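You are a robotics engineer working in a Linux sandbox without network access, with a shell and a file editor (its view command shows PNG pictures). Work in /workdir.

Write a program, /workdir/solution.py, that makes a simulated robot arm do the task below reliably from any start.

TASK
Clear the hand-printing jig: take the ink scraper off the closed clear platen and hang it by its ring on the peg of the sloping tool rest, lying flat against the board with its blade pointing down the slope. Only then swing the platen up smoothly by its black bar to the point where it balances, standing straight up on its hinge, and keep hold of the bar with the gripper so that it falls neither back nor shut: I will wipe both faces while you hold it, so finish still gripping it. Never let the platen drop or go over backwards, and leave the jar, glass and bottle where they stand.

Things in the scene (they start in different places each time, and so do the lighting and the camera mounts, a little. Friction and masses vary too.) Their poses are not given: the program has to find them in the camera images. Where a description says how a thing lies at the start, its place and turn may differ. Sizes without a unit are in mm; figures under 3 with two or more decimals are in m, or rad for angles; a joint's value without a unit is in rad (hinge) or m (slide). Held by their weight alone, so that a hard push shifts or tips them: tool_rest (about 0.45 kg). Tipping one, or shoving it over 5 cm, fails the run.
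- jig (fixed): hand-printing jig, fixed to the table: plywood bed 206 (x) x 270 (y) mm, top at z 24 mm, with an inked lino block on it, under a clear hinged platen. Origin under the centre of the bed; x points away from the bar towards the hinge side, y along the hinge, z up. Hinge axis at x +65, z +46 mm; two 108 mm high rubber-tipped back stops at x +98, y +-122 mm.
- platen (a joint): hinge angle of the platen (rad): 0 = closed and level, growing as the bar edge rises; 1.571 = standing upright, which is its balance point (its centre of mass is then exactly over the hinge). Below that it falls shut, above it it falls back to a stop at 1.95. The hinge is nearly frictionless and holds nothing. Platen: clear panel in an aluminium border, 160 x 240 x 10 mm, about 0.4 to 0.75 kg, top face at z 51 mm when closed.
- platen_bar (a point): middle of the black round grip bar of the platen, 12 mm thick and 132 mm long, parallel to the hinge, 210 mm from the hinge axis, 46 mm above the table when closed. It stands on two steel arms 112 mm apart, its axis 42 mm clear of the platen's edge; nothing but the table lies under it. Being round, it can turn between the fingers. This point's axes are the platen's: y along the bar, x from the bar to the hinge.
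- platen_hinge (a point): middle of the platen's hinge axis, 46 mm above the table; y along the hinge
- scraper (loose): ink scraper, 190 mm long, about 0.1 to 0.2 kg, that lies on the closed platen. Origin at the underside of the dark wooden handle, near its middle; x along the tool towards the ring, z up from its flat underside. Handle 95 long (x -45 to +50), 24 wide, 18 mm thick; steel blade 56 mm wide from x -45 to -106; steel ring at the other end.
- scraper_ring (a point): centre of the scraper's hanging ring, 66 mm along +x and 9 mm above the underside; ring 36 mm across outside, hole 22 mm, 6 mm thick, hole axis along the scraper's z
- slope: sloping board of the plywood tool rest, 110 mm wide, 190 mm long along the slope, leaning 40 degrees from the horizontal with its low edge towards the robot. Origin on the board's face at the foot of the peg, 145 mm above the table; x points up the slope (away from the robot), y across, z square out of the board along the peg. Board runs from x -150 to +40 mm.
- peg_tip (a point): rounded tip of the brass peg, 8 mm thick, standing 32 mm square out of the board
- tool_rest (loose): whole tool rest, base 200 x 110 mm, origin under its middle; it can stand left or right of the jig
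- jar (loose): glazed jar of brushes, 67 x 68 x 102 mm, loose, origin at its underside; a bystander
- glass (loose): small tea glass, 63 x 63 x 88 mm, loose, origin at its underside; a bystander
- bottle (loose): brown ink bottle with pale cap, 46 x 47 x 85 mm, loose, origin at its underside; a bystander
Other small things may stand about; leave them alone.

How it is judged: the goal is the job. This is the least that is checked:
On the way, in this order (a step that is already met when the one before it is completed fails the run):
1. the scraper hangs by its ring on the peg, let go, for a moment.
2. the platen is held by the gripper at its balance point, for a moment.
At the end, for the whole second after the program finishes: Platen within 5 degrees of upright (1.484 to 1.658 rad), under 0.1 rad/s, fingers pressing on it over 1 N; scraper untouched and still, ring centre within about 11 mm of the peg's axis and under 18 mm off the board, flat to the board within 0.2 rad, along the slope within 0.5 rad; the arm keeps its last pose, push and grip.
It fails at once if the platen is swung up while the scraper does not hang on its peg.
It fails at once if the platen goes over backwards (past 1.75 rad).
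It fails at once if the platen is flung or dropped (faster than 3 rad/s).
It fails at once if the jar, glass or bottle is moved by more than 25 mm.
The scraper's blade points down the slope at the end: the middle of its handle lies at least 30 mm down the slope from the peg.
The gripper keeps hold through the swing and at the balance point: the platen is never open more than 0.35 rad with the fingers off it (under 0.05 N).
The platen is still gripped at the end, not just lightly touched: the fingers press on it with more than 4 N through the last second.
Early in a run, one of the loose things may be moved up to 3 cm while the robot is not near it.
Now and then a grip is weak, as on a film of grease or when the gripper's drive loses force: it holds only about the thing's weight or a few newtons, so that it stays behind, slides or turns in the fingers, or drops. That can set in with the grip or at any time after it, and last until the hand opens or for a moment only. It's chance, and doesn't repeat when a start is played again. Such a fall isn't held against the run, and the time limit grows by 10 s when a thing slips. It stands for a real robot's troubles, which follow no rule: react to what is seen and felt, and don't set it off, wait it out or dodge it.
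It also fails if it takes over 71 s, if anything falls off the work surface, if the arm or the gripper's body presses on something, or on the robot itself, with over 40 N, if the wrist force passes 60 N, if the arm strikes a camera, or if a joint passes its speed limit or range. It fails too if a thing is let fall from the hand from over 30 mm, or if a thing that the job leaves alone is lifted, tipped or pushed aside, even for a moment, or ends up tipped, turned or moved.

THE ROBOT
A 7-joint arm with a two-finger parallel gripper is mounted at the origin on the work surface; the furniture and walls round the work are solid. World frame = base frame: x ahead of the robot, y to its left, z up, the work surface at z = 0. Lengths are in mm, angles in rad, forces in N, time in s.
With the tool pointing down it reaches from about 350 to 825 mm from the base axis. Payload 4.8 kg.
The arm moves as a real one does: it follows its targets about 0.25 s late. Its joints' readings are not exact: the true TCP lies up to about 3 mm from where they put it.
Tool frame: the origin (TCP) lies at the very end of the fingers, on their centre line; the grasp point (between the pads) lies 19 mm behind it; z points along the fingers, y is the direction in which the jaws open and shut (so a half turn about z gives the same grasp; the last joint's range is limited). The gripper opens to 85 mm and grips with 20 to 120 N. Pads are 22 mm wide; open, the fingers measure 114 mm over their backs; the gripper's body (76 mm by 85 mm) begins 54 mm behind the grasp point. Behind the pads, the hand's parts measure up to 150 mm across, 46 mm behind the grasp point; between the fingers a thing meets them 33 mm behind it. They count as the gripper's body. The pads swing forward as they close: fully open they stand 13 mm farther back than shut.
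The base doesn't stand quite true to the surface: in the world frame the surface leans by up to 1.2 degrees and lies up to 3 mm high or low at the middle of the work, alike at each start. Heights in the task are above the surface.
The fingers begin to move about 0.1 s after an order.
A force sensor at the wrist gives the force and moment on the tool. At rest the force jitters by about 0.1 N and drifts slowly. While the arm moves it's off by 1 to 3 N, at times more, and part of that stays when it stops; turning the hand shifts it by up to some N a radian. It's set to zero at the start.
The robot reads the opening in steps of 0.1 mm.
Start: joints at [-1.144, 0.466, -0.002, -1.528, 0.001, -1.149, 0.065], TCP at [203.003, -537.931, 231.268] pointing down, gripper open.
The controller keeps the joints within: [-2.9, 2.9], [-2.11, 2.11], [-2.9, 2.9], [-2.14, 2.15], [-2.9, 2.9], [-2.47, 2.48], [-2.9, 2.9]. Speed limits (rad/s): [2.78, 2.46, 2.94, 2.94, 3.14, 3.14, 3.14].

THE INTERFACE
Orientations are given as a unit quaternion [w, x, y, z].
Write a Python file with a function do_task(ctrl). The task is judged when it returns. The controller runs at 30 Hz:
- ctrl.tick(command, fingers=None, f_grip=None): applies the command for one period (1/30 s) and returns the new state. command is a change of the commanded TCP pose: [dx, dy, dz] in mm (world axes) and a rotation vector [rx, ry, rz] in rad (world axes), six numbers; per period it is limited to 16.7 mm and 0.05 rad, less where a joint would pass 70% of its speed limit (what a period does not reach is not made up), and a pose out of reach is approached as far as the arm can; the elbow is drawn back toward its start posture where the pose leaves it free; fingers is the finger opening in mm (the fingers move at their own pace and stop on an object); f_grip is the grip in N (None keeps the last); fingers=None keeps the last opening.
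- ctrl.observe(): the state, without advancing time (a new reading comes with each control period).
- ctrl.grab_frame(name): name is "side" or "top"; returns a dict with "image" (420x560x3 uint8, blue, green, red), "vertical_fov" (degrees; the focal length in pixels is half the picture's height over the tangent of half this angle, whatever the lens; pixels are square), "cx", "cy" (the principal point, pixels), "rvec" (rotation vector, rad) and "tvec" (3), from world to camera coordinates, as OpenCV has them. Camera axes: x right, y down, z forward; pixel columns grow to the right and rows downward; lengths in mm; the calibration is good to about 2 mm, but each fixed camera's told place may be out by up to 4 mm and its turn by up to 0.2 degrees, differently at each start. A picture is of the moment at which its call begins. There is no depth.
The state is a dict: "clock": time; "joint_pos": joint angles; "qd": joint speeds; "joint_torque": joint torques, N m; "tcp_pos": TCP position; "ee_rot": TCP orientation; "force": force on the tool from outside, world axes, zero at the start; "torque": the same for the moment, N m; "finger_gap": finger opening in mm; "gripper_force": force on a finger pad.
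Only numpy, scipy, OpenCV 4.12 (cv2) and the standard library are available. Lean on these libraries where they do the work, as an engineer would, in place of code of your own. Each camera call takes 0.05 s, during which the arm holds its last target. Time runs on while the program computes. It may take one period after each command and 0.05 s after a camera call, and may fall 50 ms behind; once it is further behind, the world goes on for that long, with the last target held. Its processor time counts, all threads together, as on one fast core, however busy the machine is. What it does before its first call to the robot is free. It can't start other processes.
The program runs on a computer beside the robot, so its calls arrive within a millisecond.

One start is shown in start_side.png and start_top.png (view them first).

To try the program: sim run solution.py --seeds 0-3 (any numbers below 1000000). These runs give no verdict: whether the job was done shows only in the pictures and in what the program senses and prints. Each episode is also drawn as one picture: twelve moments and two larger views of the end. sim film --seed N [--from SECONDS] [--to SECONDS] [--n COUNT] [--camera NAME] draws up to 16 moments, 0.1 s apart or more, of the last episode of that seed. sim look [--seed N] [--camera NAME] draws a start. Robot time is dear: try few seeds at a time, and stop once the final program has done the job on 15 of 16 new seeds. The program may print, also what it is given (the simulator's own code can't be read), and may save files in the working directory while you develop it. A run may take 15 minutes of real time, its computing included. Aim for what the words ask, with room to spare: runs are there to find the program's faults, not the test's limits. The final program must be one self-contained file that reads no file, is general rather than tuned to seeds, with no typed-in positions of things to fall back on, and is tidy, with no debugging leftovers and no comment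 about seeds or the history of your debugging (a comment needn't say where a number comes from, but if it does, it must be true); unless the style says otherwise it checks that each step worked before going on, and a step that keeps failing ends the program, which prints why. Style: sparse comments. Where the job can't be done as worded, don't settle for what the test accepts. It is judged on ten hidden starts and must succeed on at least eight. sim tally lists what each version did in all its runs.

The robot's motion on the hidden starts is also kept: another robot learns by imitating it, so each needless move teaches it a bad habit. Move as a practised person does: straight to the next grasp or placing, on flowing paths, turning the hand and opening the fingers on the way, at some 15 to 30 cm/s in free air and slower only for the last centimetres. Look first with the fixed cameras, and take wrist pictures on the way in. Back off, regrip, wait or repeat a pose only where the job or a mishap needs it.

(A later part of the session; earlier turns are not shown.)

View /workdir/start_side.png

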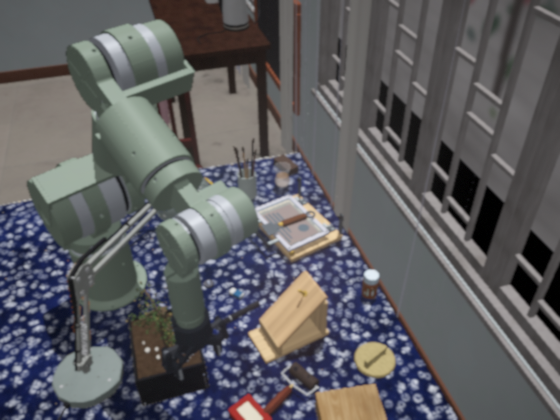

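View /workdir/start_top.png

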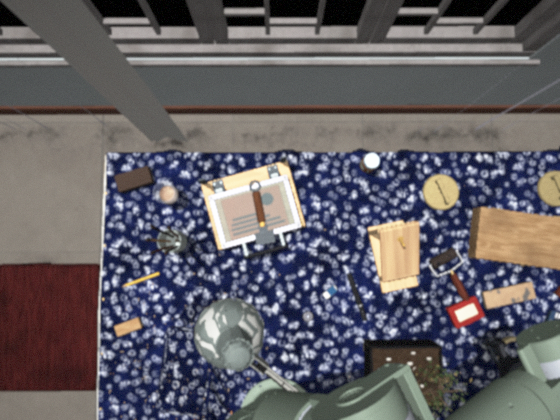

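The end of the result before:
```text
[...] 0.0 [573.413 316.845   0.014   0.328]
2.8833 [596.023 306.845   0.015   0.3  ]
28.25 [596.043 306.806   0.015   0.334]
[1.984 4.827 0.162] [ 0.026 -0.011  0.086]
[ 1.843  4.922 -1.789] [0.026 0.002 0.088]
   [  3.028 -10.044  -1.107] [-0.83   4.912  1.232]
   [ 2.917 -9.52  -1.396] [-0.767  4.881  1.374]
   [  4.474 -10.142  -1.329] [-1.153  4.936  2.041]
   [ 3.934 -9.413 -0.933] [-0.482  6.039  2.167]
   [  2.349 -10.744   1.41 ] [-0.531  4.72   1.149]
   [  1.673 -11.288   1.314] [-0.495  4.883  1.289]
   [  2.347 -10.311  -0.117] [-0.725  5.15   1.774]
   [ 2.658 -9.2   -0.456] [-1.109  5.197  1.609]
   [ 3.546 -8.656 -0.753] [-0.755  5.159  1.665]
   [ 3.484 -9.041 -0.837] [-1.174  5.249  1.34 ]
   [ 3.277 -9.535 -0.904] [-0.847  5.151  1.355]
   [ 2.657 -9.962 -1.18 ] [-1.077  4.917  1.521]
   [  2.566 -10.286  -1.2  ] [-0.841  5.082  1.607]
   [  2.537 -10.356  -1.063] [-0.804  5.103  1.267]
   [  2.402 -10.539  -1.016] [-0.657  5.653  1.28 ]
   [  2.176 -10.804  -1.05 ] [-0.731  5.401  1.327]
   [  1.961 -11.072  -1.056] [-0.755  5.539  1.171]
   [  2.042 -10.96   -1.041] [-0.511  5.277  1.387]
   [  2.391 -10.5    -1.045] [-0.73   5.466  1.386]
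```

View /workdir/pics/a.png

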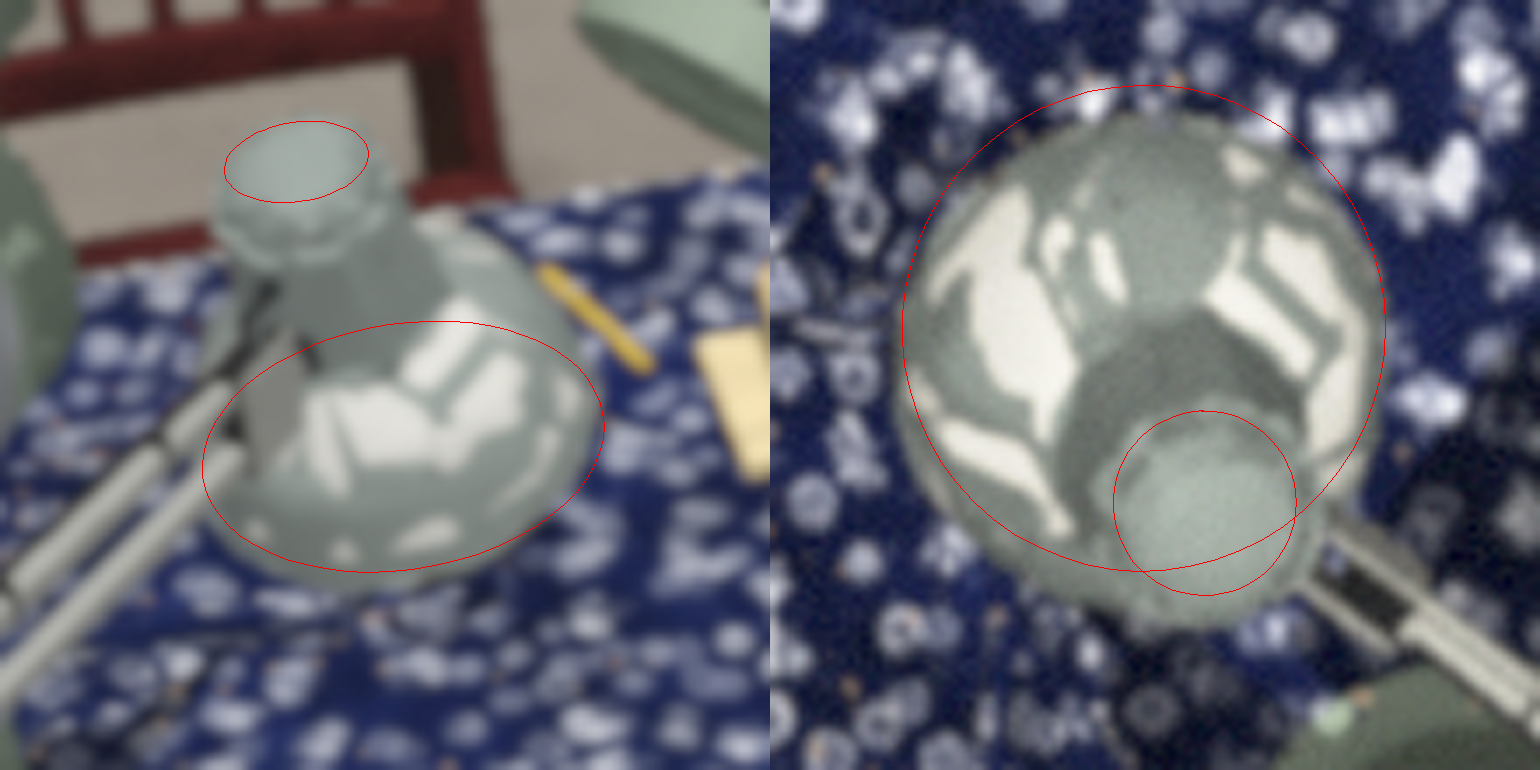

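```bash
cd /workdir; cat > solution.py <<'E'
"""Hang the ink scraper on the tool rest, then swing the platen upright and hold it."""
from itertools import product
from typing import NamedTuple

import cv2
import numpy as np
from scipy.interpolate import BSpline
from scipy.ndimage import map_coordinates
from scipy.optimize import least_squares
from scipy.spatial.transform import Rotation

DT = 1 / 30
UP = np.array([0., 0., 1.])
TRIES = 4


class Failure(Exception):
    pass


def rot(yaw=0., pitch=0.):
    """Turn about z, then raise the x axis by pitch."""
    c, s, cp, sp = np.cos(yaw), np.sin(yaw), np.cos(pitch), np.sin(pitch)
    return np.array([[c * cp, -s, -c * sp], [s * cp, c, -s * sp], [sp, 0, cp]])


def turn_between(a, b):
    return Rotation.from_matrix(b @ a.T).as_rotvec()


def ease(u):
    u = np.clip(u, 0, 1)
    return u * u * (3 - 2 * u)


class Pose(NamedTuple):
    p: np.ndarray
    R: np.ndarray

    def __call__(self, points):
        return np.asarray(points, float) @ self.R.T + self.p

    def __matmul__(self, other):
        return Pose(self(other.p), self.R @ other.R)

    def inv(self):
        return Pose(-self.R.T @ self.p, self.R.T)

    @property
    def yaw(self):
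        return np.arctan2(-self.R[0, 1], self.R[1, 1])

    @property
    def pitch(self):
        return np.arctan2(self.R[2, 0], self.R[2, 2])


def pose(x=0., y=0., z=0., yaw=0., pitch=0.):
    return Pose(np.array([x, y, z], float), rot(yaw, pitch))


def box(xs, half_width, zs):
    return np.array(list(product(xs, (-half_width, half_width), zs)), float)


def rim(xs, half_width, z, n=5):
    """n points on each side of a rectangle, the low-x side last."""
    corners = box(xs, half_width, [z])[[0, 2, 3, 1, 0]]
    return np.vstack([np.linspace(a, b, n, endpoint=False) for a, b in zip(corners, corners[1:])])


# Lean and height of the work surface in the base frame, measured by touching the closed platen.
TABLE = Pose(np.array([0., 0., 9.3]), Rotation.from_rotvec([0.002, 0.0135, 0]).as_matrix())
FINGERS_DOWN = Pose(np.zeros(3), np.diag([1., -1., -1.]))

PLATEN_TOP, BAR_RADIUS, BAR_THICKNESS = 51, 210, 12
HINGE = np.array([65., 0., 46.])
SLOPE = pose(z=145, pitch=np.radians(40))  # in a rest frame that lies under the peg's foot
RING, RING_RADIUS = np.array([66., 0., 9.]), 14.5
HANDLE = np.vstack([box((-40, 50), 12, (5, 13)), box((-40, 50), 7, (0, 18))])

# Leaning the hand toward the ring halves the tilt needed at the board, where a full
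# 40 degrees would straighten the wrist into its singularity.
SCRAPER_GRASP = pose(z=6.5, pitch=np.radians(-20)) @ FINGERS_DOWN
BAR_GRASP = pose(pitch=np.radians(-6)) @ pose(z=-19)  # leans clear of the desk lamp
SCRAPER_OPENING, BAR_OPENING = 52, 36
SCRAPER_GRIP, BAR_GRIP, WEAK_GRIP = 40, 40, 10
TRAVEL_HEIGHT, CARRY_HEIGHT, HOVER = 320, 195, 46


class Shape(NamedTuple):
    """A thing standing on the table: convex parts, and probe points on and around it."""
    name: str
    parts: list
    inside: np.ndarray
    outside: np.ndarray
    warmth: float


JIG = Shape("jig",
            [box((-103, 103), 135, (0, 24)), box((-103, 57), 120, (41, 51))],
            np.vstack([rim((-92, 92), 124, 24), rim((-50, 50), 70, 50, 2)]),
            rim((-118, 118), 150, 24), -12)
REST = Shape("tool rest",
             [SLOPE(box((-150, 40), 55, (-12, 0))), box((-153, 47), 55, (0, 13)),
              box((27, 39), 55, (0, 150))],
             SLOPE(np.vstack([rim((-145, 32), 47, 0), rim((-100, -10), 20, 0, 1)])),
             np.vstack([SLOPE(rim((-150, 58), 72, 0)[:15]), rim((-165, 0), 60, 5)[15:]]), 20)


def standing(x, y, yaw):
    return TABLE @ pose(x, y, 0, yaw)


# ---------------------------------------------------------------- vision

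class View:
    """One picture, its colour cues and its projection."""

    def __init__(self, frame, shift):
        b, g, r = cv2.split(frame["image"].astype(np.float32))
        self.warm = r - b
        self.chroma = (r - b) / (r + b + 10)
        self.brown = (r - g) / (r + g + 10)
        self.handle = np.clip((self.brown - 0.09) / 0.06, 0, 1) * (self.brown < 0.36) * (g > b)
        self.brass = np.clip(((g - b) / (g + b + 10) - 0.17) / 0.1, 0, 1)
        self.steel = (abs(self.chroma + 0.03) < 0.08).astype(np.float32)
        self.focal = len(r) / 2 / np.tan(np.radians(frame["vertical_fov"]) / 2)
        self.centre = np.array([frame["cx"], frame["cy"]])
        self.camera = Pose(np.ravel(frame["tvec"]), cv2.Rodrigues(np.ravel(frame["rvec"]))[0])
        self.shift(shift)

    def shift(self, offset):
        self.camera = self.camera @ pose(*offset)

    def project(self, points):
        q = self.camera(points)
        return self.focal * q[..., :2] / q[..., 2:] + self.centre

    def unproject(self, pixels, z):
        eye = self.camera.inv().p
        rays = np.c_[(pixels - self.centre) / self.focal, np.ones(len(pixels))] @ self.camera.R
        return eye + rays * (z - eye[2]) / rays[:, 2:]

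    def mean(self, image, points):
        return sample(image, self.project(points)).mean(-1)


def sample(image, pixels):
    return map_coordinates(image, [pixels[..., 1], pixels[..., 0]], order=1, mode="nearest")


def outline(view, parts, at):
    """Model points on the silhouette of convex parts, and their outward image normals."""
    points, normals, hulls = [], [], []
    for part in parts:
        px = view.project(at(part))
        a = cv2.convexHull(px.astype(np.float32), returnPoints=False).ravel()
        b = np.roll(a, -1)
        lengths = np.linalg.norm(px[b] - px[a], axis=1)
        out = (px[b] - px[a])[:, ::-1] * (1, -1) / lengths[:, None]
        hulls.append((out, (out * px[a]).sum(1)))
        for i, j, length, normal in zip(a, b, lengths, out):
            u = np.arange(1.5, length - 1.4, 2)[:, None] / length
            points.append(part[i] + u * (part[j] - part[i]))
            normals.append(np.tile(normal, (len(u), 1)))
    points, normals = np.vstack(points), np.vstack(normals)
    px = view.project(at(points))
    free = np.all([((px + gap * normals) @ out.T - level).max(1) > 0
                   for out, level in hulls for gap in (0.3, 3)], axis=0)
    return points[free], normals[free]


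def ring_line(view, at):
    angles = np.linspace(-2.1, 2.1, 16)
    spokes = np.c_[np.cos(angles), np.sin(angles), 0 * angles]
    points = RING + RING_RADIUS * spokes
    along = view.project(at(points + np.cross(UP, spokes))) - view.project(at(points))
    return points, along[:, ::-1] * (1, -1) / np.linalg.norm(along, axis=1, keepdims=True)


def falling_edge(profile):
    return profile[:, 4:-12] - profile[:, 12:-4]


def valley(profile):
    return np.minimum(profile[:, :-16], profile[:, 16:]) - profile[:, 8:-8]


def match(view, image, at, points, normals, response, floor, reach):
    """Seek a feature along each normal; returns pose -> pixel misfit of the points that have one."""
    px = view.project(at(points))
    steps = np.arange(-reach - 2, reach + 2.1, 0.25)
    strength = response(sample(image, px[:, None] + steps[:, None] * normals[:, None]))
    steps = steps[8:-8]
    best, peak = strength.argmax(1), strength.max(1)
    weight = np.clip(strength - 0.6 * peak[:, None], 0, None) * (abs(steps - steps[best, None]) < 2)
    found = px + normals * (weight @ steps / (weight.sum(1) + 1e-9))[:, None]
    ok = (peak > floor) & (abs(steps[best]) < reach)
    points, normals, found = points[ok], normals[ok], found[ok]
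    return lambda trial: ((view.project(trial(points)) - found) * normals).sum(1)


def shape_mask(view, shape):
    return (cv2.blur(view.warm, (3, 3)) > shape.warmth).astype(np.float32)


def best_place(views, shape, middles, yaws):
    """The (x, y, yaw) that suits the shape best, given candidates for its middle and its yaw."""
    masks = [shape_mask(view, shape) for view in views]
    results = []
    for yaw in yaws:
        inside, outside = shape.inside @ rot(yaw).T, shape.outside @ rot(yaw).T
        origins = ((middles - inside.mean(0)) * (1, 1, 0))[:, None]
        score = sum(view.mean(mask, origins + inside) - view.mean(mask, origins + outside)
                    for view, mask in zip(views, masks))
        results.append((score.max(), *origins[score.argmax(), 0, :2], yaw))
    return np.array(max(results)[1:])


def search_table(top, shape):
    depth = cv2.distanceTransform(shape_mask(top, shape).astype(np.uint8), cv2.DIST_L2, 3)
    middles = top.unproject(4 * np.argwhere(depth[::4, ::4] > 10)[:, ::-1], shape.inside[:, 2].mean())
    in_reach = (middles[:, 0] > 300) & (np.hypot(*middles.T[:2]) < 800)
    if not in_reach.any():
        raise Failure(f"cannot see the {shape.name}")
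    return best_place([top], shape, middles[in_reach], np.radians(np.arange(-54, 55, 6)))


def search_near(views, shape, place):
    shifts = np.array(list(product(range(-42, 43, 6), range(-42, 43, 6), [0])))
    return best_place(views, shape, standing(*place)(shape.inside.mean(0)) + shifts,
                      place[2] + np.array([-0.12, 0, 0.12]))


def fit_shape(view, shape, place):
    """Refine (x, y, yaw) on the silhouette; also returns the share of it that fits."""
    x = np.r_[place, 0.3]  # last: the pixels by which bright edges bloom outward
    for reach in (5, 3, 2):
        at = standing(*x[:3])
        points, normals = outline(view, shape.parts, at)
        misfit = match(view, view.warm, at, points, normals, falling_edge, 18, reach)
        fit = least_squares(lambda v: np.r_[misfit(standing(*v[:3])) + v[3], v[3] - 0.3], x,
                            loss="cauchy", f_scale=reach / 5, x_scale=[1, 1, 0.01, 1], ftol=1e-3)
        x = fit.x
    return x[:3], (abs(fit.fun) < 0.8).sum() / len(points)


def scraper_score(views, positions, R):
    """Likeness to the scraper, 1 or more for a good match, at each of the positions."""
    xs = np.linspace(-34, 44, 9)
    beside = np.vstack([box(xs[::2], 26, [9]), box((-68, -64, 58, 62), 4, [9])])
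    handle, beside, ferrule, blade = (
        positions[:, None] + probes @ R.T
        for probes in (box(xs, 4, [9]), beside, box([-48], 1, [11]), box((-95, -80), 14, [2])))
    return np.mean([view.mean(view.handle, handle) - view.mean(view.handle, beside)
                    + 0.3 * view.mean(view.brass, ferrule) + 0.15 * view.mean(view.steel, blade)
                    for view in views], axis=0)


def best_scraper(views, candidates):
    """Best pose and its score among candidates of the form (positions, rotation)."""
    best, best_score = None, -np.inf
    for positions, R in candidates:
        score = scraper_score(views, positions, R)
        if score.max() > best_score:
            best, best_score = Pose(positions[score.argmax()], R), score.max()
    return best, best_score


def poses_around(at, shift, yaw=0., pitch=0.):
    def span(limit, step):
        return step * np.arange(-(limit // step), limit // step + 1)
    positions = at(list(product(*(span(limit, 5) for limit in shift))))
    return [(positions, at.R @ rot(a, b)) for a in span(yaw, 0.1) for b in span(pitch, 0.12)]


def poses_at_blobs(top, mask, heights, pitches):
    """Candidate poses under each handle-sized blob of the top picture."""
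    count, labels, stats, centres = cv2.connectedComponentsWithStats(mask.astype(np.uint8))
    for k in range(1, count):
        if 80 < stats[k, cv2.CC_STAT_AREA] < 700:
            patch = top.unproject(np.argwhere(labels == k)[:, ::-1], 0)
            dx, dy = np.linalg.eigh(np.cov(patch[:, :2].T))[1][:, 1]
            middles = np.vstack([top.unproject(centres[[k]], z + 9) for z in heights])
            for flip, pitch in product((0, np.pi), pitches):
                R = rot(np.arctan2(dy, dx) + flip, pitch)
                yield middles - R @ (3, 0, 9), R


def fit_scraper(views, start, spread, with_ring=False):
    """Refine a pose; spread says how far x, y, z, yaw and pitch may be expected to change.

    The steel ring shows only against wood.
    """
    x, spread = np.zeros(5), np.array(spread, float)
    for reach in (3, 2):
        at = start @ pose(*x)
        misfits = [match(view, view.brown, at, *outline(view, [HANDLE], at), falling_edge, 0.04, reach)
                   for view in views]
        if with_ring:
            misfits += [match(view, view.chroma, at, *ring_line(view, at), valley, 0.04, reach)
                        for view in views]

        def residuals(v):
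            trial = start @ pose(*v)
            r = np.concatenate([misfit(trial) for misfit in misfits]) / 0.5
            return np.r_[r / (1 + (r / 2) ** 2) ** 0.4, v / spread]
        x = least_squares(residuals, x, x_scale=[3, 3, 3, 0.05, 0.05], ftol=1e-3).x
    return start @ pose(*x)


class Scene:
    """What the fixed cameras tell about the jig, the tool rest and the scraper."""

    def __init__(self, ctrl):
        self.ctrl = ctrl
        self.shifts = {"top": np.zeros(2), "side": np.zeros(2)}
        top, side = views = self.look()
        self.jig = standing(*self.register(views, JIG, search_table(top, JIG)))
        self.rest, share = fit_shape(top, REST, search_table(top, REST))
        if share < 0.4:
            raise Failure("cannot see the tool rest")
        on_jig = np.zeros(top.warm.shape, np.uint8)
        cv2.fillConvexPoly(on_jig, top.project(self.jig(rim((-120, 120), 150, 60, 1))).astype(np.int32), 1)
        brown = top.handle > 0.7
        self.clutter = cv2.dilate((brown & (on_jig == 0)).astype(np.uint8), np.ones((3, 3))) > 0
        level = self.jig((0, 0, PLATEN_TOP))[2]
        found, score = best_scraper([top], poses_at_blobs(top, brown & (on_jig > 0), [level], [0]))
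        if score < 0.6:
            raise Failure("cannot see the scraper on the platen")
        x, y, _ = TABLE.inv()(found.p)
        self.scraper = fit_scraper([top], TABLE @ pose(x, y, PLATEN_TOP, found.yaw), (9, 9, 0.1, 0.2, 0.001))

    @property
    def slope(self):
        return standing(*self.rest) @ SLOPE

    def look(self, names=("top", "side")):
        return [View(self.ctrl.grab_frame(name), self.shifts[name]) for name in names]

    def register(self, views, shape, place):
        """Locate a shape and shift both cameras so that they agree on it."""
        from_top, top_share = fit_shape(views[0], shape, place)
        if top_share < 0.25:
            raise Failure(f"cannot see the {shape.name}")
        from_side, side_share = fit_shape(views[1], shape, from_top)
        if side_share < 0.25 or np.any(abs(from_side - from_top) > (18, 25, 0.06)):
            return from_top
        place = from_top + (0.4, 0.25, 0.25) * (from_side - from_top)
        for name, view, seen in zip(("top", "side"), views, (from_top, from_side)):
            self.shifts[name] += (seen - place)[:2]
            view.shift((seen - place)[:2])
        return place

    def track_rest(self):
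        """Follow the rest in whichever picture the arm hides it least."""
        views = self.look()
        rough = search_near(views, REST, self.rest)
        place, share = max((fit_shape(view, REST, rough) for view in views), key=lambda fit: fit[1])
        if share > 0.35:
            self.rest = place

    def scraper_moved(self):
        """Check the lying scraper with the side camera, which sees under the hand."""
        views = self.look(["side"])
        found, score = best_scraper(views, poses_around(self.scraper, (40, 40, 0), yaw=0.35))
        if score < 0.75:
            return False
        found = fit_scraper(views, found, (9, 9, 0.1, 0.2, 0.001))
        change = self.scraper.inv() @ found
        moved = np.linalg.norm(change.p) > 6 or abs(change.yaw) > 0.12
        if moved:
            self.scraper = found
        return moved

    def held_scraper(self, expected):
        """Measure the rest and the scraper above it in the same pictures, so camera errors cancel."""
        views = self.look()
        self.rest = self.register(views, REST, self.rest)
        found, score = best_scraper(views, poses_around(expected, (35, 5, 10), pitch=0.9))
        if score < 0.3:
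            return None
        found = fit_scraper(views, found, (6, 6, 6, 0.01, 0.15), with_ring=True)
        if abs((expected.inv() @ found).pitch) < 0.08:
            unturned = Pose(found(RING) - expected.R @ RING, expected.R)
            found = fit_scraper(views, unturned, (6, 6, 6, 0.01, 0.01), with_ring=True)
        return found

    def scraper_hangs(self):
        views = self.look()
        found, score = best_scraper(views, poses_around(self.slope @ pose(-73), (25, 25, 0), yaw=0.45))
        if score < 0.4:
            return False
        on_board = self.slope.inv() @ fit_scraper(views, found, (6, 6, 3, 0.1, 0.05), with_ring=True)
        ring = on_board(RING)
        return np.hypot(*ring[:2]) < 12 and ring[2] < 18 and abs(on_board.pitch) < 0.2

    def find_fallen_scraper(self):
        top, side = views = self.look()
        mask = (top.handle > 0.7) & ~self.clutter
        found, score = best_scraper(views, poses_at_blobs(top, mask, range(0, 140, 5), np.arange(-8, 9) / 9))
        if score < 0.5:
            raise Failure("the scraper is lost from sight")
        self.scraper = fit_scraper(views, found, (6, 6, 6, 0.2, 0.15))


# ---------------------------------------------------------------- motion

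class Arm:
    """Keeps track of the commanded pose and moves it along smooth paths."""

    def __init__(self, ctrl):
        self.ctrl = ctrl
        self.state = ctrl.observe()
        self.target = self.tcp

    @property
    def tcp(self):
        R = Rotation.from_quat(self.state["ee_rot"], scalar_first=True).as_matrix()
        return Pose(np.array(self.state["tcp_pos"]), R)

    @property
    def force(self):
        return np.array(self.state["force"])

    @property
    def gap(self):
        return self.state["finger_gap"]

    @property
    def squeeze(self):
        return self.state["gripper_force"]

    def step(self, target=None, fingers=None, grip=None):
        target = target or self.target
        command = np.r_[target.p - self.target.p, turn_between(self.target.R, target.R)]
        self.state = self.ctrl.tick(command, fingers=fingers, f_grip=grip)
        self.target = target

    def path(self, goal, via=(), speed=280, arrival=25, straight=(0, 0), fingers=None):
        """Move along a spline shaped by via, yielding the distance left after each period.

        The hand does not turn on the first and last lengths given by straight.
        """
        start = self.target
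        points = np.array([start.p, *via, goal.p])
        degree = min(2, len(points) - 1)
        knots = np.r_[[0] * degree, np.linspace(0, 1, len(points) - degree + 1), [1] * degree]
        curve, u = BSpline(knots, points, degree), np.linspace(0, 1, 200)
        lengths = np.r_[0, np.cumsum(np.linalg.norm(np.diff(curve(u), axis=0), axis=1) + 1e-3)]
        total = lengths[-1]
        turn = turn_between(start.R, goal.R)
        first, last = np.minimum(straight, total / 4)
        turning = total - first - last
        speed = min(speed, 0.8 * turning / (np.linalg.norm(turn) + 1e-6))
        done = v = 0
        while done < total:
            left = total - done
            v = min(speed, v + 500 * DT, arrival + 3 * left, np.sqrt(arrival ** 2 + 800 * left))
            done = min(total, done + v * DT)
            R = Rotation.from_rotvec(turn * ease((done - first) / turning)).as_matrix() @ start.R
            self.step(Pose(curve(np.interp(done, lengths, u)), R), fingers)
            yield total - done

    def move(self, goal, **options):
        for _ in self.path(goal, **options):
            pass

    def settling(self, tolerance):
        """Hold the target, yielding 0 each period, until the hand has caught up with it."""
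        for _ in range(20):
            before = self.tcp.p
            self.step()
            yield 0
            if (np.linalg.norm(self.tcp.p - self.target.p) < tolerance
                    and np.linalg.norm(self.tcp.p - before) < 0.5):
                return

    def reaching(self, goal, tolerance=2.5, **options):
        yield from self.path(goal, **options)
        yield from self.settling(tolerance)
        if np.linalg.norm(self.tcp.p - goal.p) > 4.5:  # the controller cut some steps short
            self.target = self.tcp
            yield from self.path(goal, speed=60)
            yield from self.settling(tolerance)

    def feeling(self, motion, zone, limit):
        """Pass a motion on; on a push over limit in its last zone mm, recoil and yield None."""
        free = self.force
        for left in motion:
            push = self.force - free
            if left < zone and np.linalg.norm(push) > limit:
                back = self.tcp.p + 3 * push / np.linalg.norm(push) - self.target.p
                parts = int(np.linalg.norm(back) // 12) + 1
                for _ in range(parts):
                    self.step(pose(*back / parts) @ self.target)
                yield None
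                return
            free = free + (0.05 if left < zone else 0.3) * push
            yield left

    def open(self, gap):
        for _ in range(15):
            self.step(fingers=gap)
            if self.gap > gap - 8:
                return


# ---------------------------------------------------------------- the scraper

def at_height(point, z):
    return np.r_[point[:2], z]


def holds_scraper(arm):
    return 16 < arm.gap < 29


def reach_scraper(arm, scene):
    """Bring the open fingers round the handle; False if they meet something on the way."""
    def approach():
        here, goal = arm.target.p, scene.scraper @ SCRAPER_GRASP
        away = at_height(here - goal.p, 0)
        distance = np.linalg.norm(away)
        if distance > 250:  # over the brushes in the jar
            via = [at_height(here - 0.3 * away, TRAVEL_HEIGHT),
                   at_height(goal.p + 150 * away / distance, TRAVEL_HEIGHT),
                   goal.p + 200 * UP, goal.p + 60 * UP]
        else:
            via = [at_height(goal.p, max(here[2], goal.p[2] + 50)), goal.p + 40 * UP]
        motion = arm.reaching(goal, via=via, straight=(0, 50), fingers=SCRAPER_OPENING)
        return arm.feeling(motion, 30, 8)

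    motion = approach()
    for left in motion:
        if left is None:
            return False
        if left < 70:
            break
    if scene.scraper_moved():
        motion = approach()
    return None not in motion


def grip_scraper(arm, scene):
    arm.step(fingers=0, grip=SCRAPER_GRIP)
    scene.track_rest()
    for _ in range(15):
        arm.step()
        if arm.squeeze > 0.7 * SCRAPER_GRIP:
            return holds_scraper(arm)
    return False


def on_peg(scene, height, slack=0.):
    """Scraper pose with the ring on the peg's axis, or slack mm down the slope from it."""
    return scene.slope @ pose(-RING[0] - slack, 0, height)


def carry_to_peg(arm, scene):
    goal = on_peg(scene, HOVER) @ SCRAPER_GRASP
    over = at_height((on_peg(scene, HOVER + 25) @ SCRAPER_GRASP).p, CARRY_HEIGHT)
    lifted = at_height(arm.target.p, CARRY_HEIGHT)
    motion = arm.reaching(goal, 4, via=[lifted - 20 * UP, (lifted + over) / 2 + 15 * UP, over], straight=(40, 20))
    return all(holds_scraper(arm) for _ in motion)


def thread_ring(arm, scene):
    """Lower the ring over the peg until the scraper lies on the board; False if it is dropped."""
    grasp = SCRAPER_GRASP
    for _ in range(TRIES):
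        held = scene.held_scraper(arm.tcp @ grasp.inv())
        arm.step()
        if not holds_scraper(arm):
            return False
        if held is None:
            continue
        grasp = held.inv() @ arm.tcp
        via = [(on_peg(scene, height) @ grasp).p for height in (HOVER - 6, 30, 14)]
        motion = arm.reaching(on_peg(scene, 1, 2) @ grasp, via=via, speed=45, arrival=10, straight=(0, 30))
        for _ in arm.feeling(motion, 40, 3):
            if not holds_scraper(arm):
                return False
        if (scene.slope.inv() @ arm.tcp @ grasp.inv())(RING)[2] < 22:
            return True
        for _ in arm.reaching(on_peg(scene, HOVER) @ grasp, speed=100):
            pass
    raise Failure("the ring will not go over the peg")


def bar_grasp(arm, scene):
    """The grasp on the closed platen's bar that needs the smaller turn of the hand."""
    bar = scene.jig @ pose(*HINGE - (BAR_RADIUS, 0, 0)) @ BAR_GRASP
    return min((bar @ pose(yaw=yaw) @ FINGERS_DOWN for yaw in (-np.pi / 2, np.pi / 2)),
               key=lambda grasp: np.linalg.norm(turn_between(arm.target.R, grasp.R)))


def leave_for_bar(arm, scene):
    """Let go and head for the bar; stops and returns False if the scraper is not seen hanging."""
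    arm.open(BAR_OPENING + 4)
    goal = bar_grasp(arm, scene)
    backed = arm.target((0, 0, -90))
    via = [backed, at_height((backed + goal.p) / 2, CARRY_HEIGHT), goal((0, 0, -140)), goal((0, 0, -60))]
    motion = arm.feeling(arm.reaching(goal, via=via, straight=(45, 50), fingers=BAR_OPENING), 40, 8)
    for _ in motion:
        if np.linalg.norm(arm.tcp.p - scene.slope.p) > 150:
            break
    if not scene.scraper_hangs():
        return False
    for _ in motion:
        pass
    return True


def stand_clear(arm, scene):
    """Take the hand up and to the side, out of both cameras' view of where it was."""
    here = arm.target.p
    arm.open(SCRAPER_OPENING)
    bearing = np.arctan2(here[1], here[0])
    bearing += 0.55 if bearing > -0.2 else 0.75
    goal = pose(yaw=bearing) @ pose(560, 0, TRAVEL_HEIGHT, scene.jig.yaw - bearing) @ FINGERS_DOWN
    for _ in arm.reaching(goal, 20, via=[at_height(here, TRAVEL_HEIGHT)] * 2, straight=(50, 0)):
        pass


def hang_scraper(arm, scene):
    for _ in range(TRIES):
        if (reach_scraper(arm, scene) and grip_scraper(arm, scene) and carry_to_peg(arm, scene)
                and thread_ring(arm, scene) and leave_for_bar(arm, scene)):
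            return
        print("The scraper slipped or was missed; looking for it again.")
        stand_clear(arm, scene)
        scene.track_rest()
        if scene.scraper_hangs():
            return
        scene.find_fallen_scraper()
    raise Failure("could not hang the scraper")


# ---------------------------------------------------------------- the platen

def holds_bar(arm):
    return 7 < arm.gap < 16


def grip_bar(arm):
    """Close on the bar, giving way to whichever finger meets it first."""
    across = arm.target.R[:, 1]
    free = arm.force
    for gap in np.arange(arm.gap, 4, -1.5):
        arm.step(fingers=gap, grip=20)
        push = (arm.force - free) @ across
        if abs(push) > 2 and arm.gap > BAR_THICKNESS + 1:
            offset = np.sign(push) * across * (arm.gap + 1 - BAR_THICKNESS) / 2
            arm.step(pose(*offset) @ arm.target, fingers=arm.gap)
            for gap in np.linspace(arm.gap, BAR_THICKNESS, 7):
                arm.step(fingers=gap)
            break
    for _ in range(15):
        arm.step(fingers=0, grip=BAR_GRIP)
        if arm.squeeze > 0.7 * BAR_GRIP:
            return holds_bar(arm)
    return False


class Swing:
    """Leads the gripped bar round the hinge, giving way to strain along the platen."""

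    def __init__(self, arm, jig):
        self.arm, self.axes = arm, jig.R
        self.pivot = arm.target.p + BAR_RADIUS * jig.R[:, 0]
        self.angle = 0.

    def to(self, goal, free):
        arm, start = self.arm, self.angle
        periods = int((1.2 + 1.3 * abs(goal - start)) / DT)
        for u in np.arange(1, periods + 10) / periods:
            self.angle = start + (goal - start) * ease(u)
            spoke = self.axes @ (-np.cos(self.angle), 0, np.sin(self.angle))
            strain = (arm.force - free) @ spoke
            self.pivot += spoke * 0.008 * (strain - np.clip(strain, -3, 3))
            arm.step(Pose(self.pivot + BAR_RADIUS * spoke, arm.target.R))
            yield


def raise_platen(arm, scene):
    for _ in range(TRIES):
        goal = bar_grasp(arm, scene)
        if np.linalg.norm(arm.target.p - goal.p) > 1:
            via = [at_height(goal((0, 0, -140)), max(arm.target.p[2], 90)), goal((0, 0, -50))]
            if None in arm.feeling(arm.reaching(goal, via=via, straight=(0, 50), fingers=BAR_OPENING), 40, 8):
                continue
        free = arm.force
        if grip_bar(arm):
            swing = Swing(arm, scene.jig)
            if all(holds_bar(arm) and arm.squeeze > WEAK_GRIP for _ in swing.to(np.pi / 2, free)):
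                return
            for _ in swing.to(0, free):
                if not holds_bar(arm):
                    break
        print("The grip on the bar did not hold; taking it again.")
        arm.open(BAR_OPENING)
    raise Failure("could not keep hold of the platen's bar")


def do_task(ctrl):
    try:
        scene = Scene(ctrl)
        arm = Arm(ctrl)
        hang_scraper(arm, scene)
        raise_platen(arm, scene)
        print("The scraper hangs on its peg and the platen is held upright.")
    except Failure as reason:
        print(f"Stopped: {reason}.")
E
cat > dbg_tail.py <<'E'

import pickle as _pk, time as _tm
np.set_printoptions(precision=2,suppress=True,linewidth=200)
_do=do_task; _C=[None]
class _W:
    def __init__(s,c): s.c=c; s.log=[]; s.fr=[]; s.ev=[]; s.key=None; s.last=None
    def observe(s): s.last=s.c.observe(); return s.last
    def tick(s,cmd,fingers=None,f_grip=None):
        r=s.c.tick(cmd,fingers=fingers,f_grip=f_grip); s.log.append((r,cmd,fingers,f_grip)); s.last=r; return r
    def grab_frame(s,n):
        f=s.c.grab_frame(n); s.fr.append((s.last,n,f))
        if s.key is None: s.key=int(abs(f['tvec'][0])*1000); print('KEY',s.key)
        return f
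def _f(P): return None if P is None else np.r_[P.p,np.degrees([P.yaw,P.pitch])].round(1)
def _wrap(ns,name,extra=None):
    g=ns[name] if isinstance(ns,dict) else getattr(ns,name)
    def w(*a,**k):
        W=_C[0]; n0=len(W.log); r=g(*a,**k); s=W.last
        L=[x[0] for x in W.log[n0:]]; pk=max([np.linalg.norm(x['force']-L[0]['force']) for x in L],default=0)
        W.ev.append((name,n0,len(W.log),len(W.fr)))
        print(f"{s['clock']:5.1f} {name}",r if not isinstance(r,Pose) else '',f"gap {s['finger_gap']:.1f} sq {s['gripper_force']:.0f} min {min([x['gripper_force'] for x in L]):.0f} dF {pk:.0f}" if L else '',extra(a,r) if extra else ''); return r
    if isinstance(ns,dict): ns[name]=w
    else: setattr(ns,name,w)
_fs=fit_scraper; _last=[None]; _fits=[]
def fit_scraper(views,*a,**k):
    _last[0]=r=_fs(views,*a,**k); _fits.append((len(_C[0].fr),[tuple(v.camera) for v in views],tuple(r))); return r
_bs=best_scraper; _sc=[0]
def best_scraper(*a):
    r=_bs(*a); _sc[0]=round(float(r[1]),2); return r
G=globals()
_wrap(G,'reach_scraper',lambda a,r:f"jig {_f(a[1].jig)} rest {a[1].rest} err {a[0].tcp.p-a[0].target.p}")
_wrap(G,'grip_scraper',lambda a,r:a[1].rest)
for n in('carry_to_peg','leave_for_bar','stand_clear'): _wrap(G,n)
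_wrap(G,'thread_ring',lambda a,r:a[1].slope.inv()(a[0].tcp.p))
_S=[None]
_wrap(G,'grip_bar',lambda a,r:_S[0].jig.inv()(a[0].tcp.p))
_wrap(G,'raise_platen',lambda a,r:a[1].jig.inv()(a[0].tcp.p))
_wrap(Scene,'scraper_moved',lambda a,r:(_S.__setitem__(0,a[0]),f"{_f(a[0].scraper.inv()@_last[0])} {_sc}")[1])
_wrap(Scene,'held_scraper',lambda a,r:f"{_f(a[1].inv()@r) if r else None} {_sc} rest {a[0].rest}")
_wrap(Scene,'scraper_hangs',lambda a,r:f"ring {(a[0].slope.inv()@_last[0])(RING)} {_f(a[0].slope.inv()@_last[0])[3:]} {_sc}")
_wrap(Scene,'find_fallen_scraper',lambda a,r:f"{_f(TABLE.inv()@a[0].scraper)} {_sc}")
def do_task(ctrl):
    W=_C[0]=_W(ctrl)
    try:
        _do(W); W.grab_frame('top'); W.grab_frame('side')
    finally: _pk.dump((W.log,W.fr,W.ev,_fits,tuple(_S[0].jig) if _S[0] else None,_S[0].shifts if _S[0] else None),open(f'data/r_{W.key}.pkl','wb'))
E
cat > run.sh <<'E'
#!/bin/bash
cat solution.py dbg_tail.py $2 > dbg.py
sim run dbg.py --seeds $1 > out.txt 2>&1
awk '/^seed [0-9]+:/{s=$2; gsub(":","",s)} /KEY/{print "mv data/r_"$2".pkl data/run"s".pkl"}' out.txt | sh
grep -v -E "KEY|printed:" out.txt | sed 's/peaks (.*limit)//'
E
chmod +x run.sh; time ./run.sh 0-3
```

```text
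seed 0: ran (19.32 s)
  : {'wrist_N': 27.68, 'joint_speed': 0.64}
      3.6 scraper_moved True  [ 0.  0.  0. -0. -0.] [1.32]
      5.2 reach_scraper True gap 52.0 sq 0 min 0 dF 12 jig [614.5  77.4   1.2   8.2  -0.7] rest [ 559.49 -363.32   -0.25] err [-0.62 -0.85  0.82]
      5.5 grip_scraper True gap 24.7 sq 36 min 0 dF 17 [ 562.32 -380.71   -0.25]
      8.6 carry_to_peg True gap 24.5 sq 35 min 35 dF 21 
      8.6 held_scraper   [-14.6  -0.9   5.6  -0.   -6.8] [0.56] rest [ 562.02 -381.25   -0.25]
     10.2 thread_ring True gap 22.9 sq 39 min 35 dF 5 [-54.62   1.19   8.75]
     11.4 scraper_hangs True  ring [-6.01  2.17  7.48] [-3.1  1.8] [1.4]
     13.6 leave_for_bar True gap 36.0 sq 0 min 0 dF 14 
     14.4 grip_bar True gap 10.6 sq 47 min 0 dF 9 [-147.58   -0.72   27.77]
     17.9 raise_platen None gap 10.6 sq 44 min 0 dF 29 [ 63.06  -0.92 240.84]
    The scraper hangs on its peg and the platen is held upright.
seed 1: ran (18.97 s, 0.06 s of it while the program computed)
  : {'wrist_N': 37.85, 'joint_speed': 0.59}
      3.1 scraper_moved False  [-0.1 -3.4 -0.  -3.3  0. ] [1.43]
      4.5 reach_scraper True gap 52.0 sq 0 min 0 dF 7 jig [599.8 -58.3   1.1   0.1  -0.8] rest [574.73 316.04   0.02] err [-1.16 -0.47  0.56]
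      4.8 grip_scraper True gap 22.9 sq 39 min 0 dF 13 [596.75 302.85   0.03]
      7.6 carry_to_peg True gap 22.9 sq 39 min 39 dF 6 
      7.6 held_scraper   [-1.4  5.2 -2.5 -0.1  0.1] [0.8] rest [597.17 305.14   0.03]
      9.4 thread_ring True gap 22.9 sq 39 min 39 dF 1 [-66.51  -6.97  10.25]
     10.7 scraper_hangs True  ring [-8.33 -1.78 10.41] [ 0.2 -1.8] [1.29]
     13.1 leave_for_bar True gap 36.0 sq 0 min 0 dF 6 
     14.0 grip_bar True gap 10.8 sq 42 min 0 dF 37 [-146.45   -0.55   26.56]
     17.6 raise_platen None gap 10.6 sq 39 min 0 dF 42 [ 64.1    0.26 243.44]
    The scraper hangs on its peg and the platen is held upright.
seed 2: ran (20.15 s)
  : {'wrist_N': 27.59, 'joint_speed': 0.54}
      3.3 scraper_moved False  [ 5.  -3.1 -0.   3.5  0. ] [1.33]
      4.5 reach_scraper True gap 52.0 sq 0 min 0 dF 3 jig [603.   10.2   1.2   1.3  -0.8] rest [ 596.29 -341.     -0.18] err [-0.91 -1.44  1.6 ]
      4.8 grip_scraper True gap 23.0 sq 39 min 0 dF 9 [ 612.32 -335.52   -0.16]
      7.5 carry_to_peg True gap 22.9 sq 39 min 39 dF 3 
      7.5 held_scraper   [7.4 6.3 0.2 0.2 0.5] [0.76] rest [ 611.11 -332.17   -0.17]
      9.3 held_scraper   [ 0.5  0.4 -0.8 -0.1  0.2] [0.74] rest [ 611.13 -332.09   -0.17]
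     10.8 thread_ring True gap 22.9 sq 39 min 39 dF 3 [-75.46  -7.48  10.29]
     12.2 scraper_hangs True  ring [-7.37 -2.42 10.01] [-1.1  1.2] [1.41]
     14.2 leave_for_bar True gap 36.0 sq 0 min 0 dF 4 
     15.2 grip_bar True gap 10.7 sq 43 min 0 dF 27 [-150.54   -0.5    27.85]
     18.8 raise_platen None gap 10.7 sq 40 min 0 dF 29 [ 60.3   -0.08 240.34]
    The scraper hangs on its peg and the platen is held upright.
seed 3: ran (18.22 s)
  : {'wrist_N': 22.92, 'joint_speed': 0.5}
      3.4 scraper_moved False  [-0.  -4.8 -0.   6.6  0. ] [1.37]
      4.5 reach_scraper True gap 52.0 sq 0 min 0 dF 2 jig [644.1  24.3   0.7   1.8  -0.8] rest [ 646.21 -306.24    0.01] err [-0.72 -1.23  1.89]
      4.8 grip_scraper True gap 23.0 sq 39 min 0 dF 11 [ 667.29 -314.06    0.01]
      7.4 carry_to_peg True gap 22.9 sq 39 min 39 dF 2 
      7.4 held_scraper   [ 2.4 -0.5 -1.3 -0.2 -0.3] [0.66] rest [ 668.28 -313.84    0.01]
      8.9 thread_ring True gap 22.9 sq 39 min 39 dF 1 [-70.38  -1.46  11.3 ]
     10.3 scraper_hangs True  ring [-11.35  -1.48   8.86] [-2.7  1.1] [1.41]
     12.5 leave_for_bar True gap 36.0 sq 0 min 0 dF 4 
     13.3 grip_bar True gap 10.6 sq 47 min 0 dF 11 [-147.75   -0.47   27.63]
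     16.8 raise_platen None gap 10.6 sq 45 min 0 dF 23 [ 62.86  -0.33 240.37]
    The scraper hangs on its peg and the platen is held upright.
seed 0 drawn, picture: /workdir/pics/film_24_0.png
seed 1 drawn, picture: /workdir/pics/film_24_1.png
seed 2 drawn, picture: /workdir/pics/film_24_2.png
seed 3 drawn, picture: /workdir/pics/film_24_3.png
4 run

real	0m32.079s
user	0m0.046s
sys	0m0.020s
```

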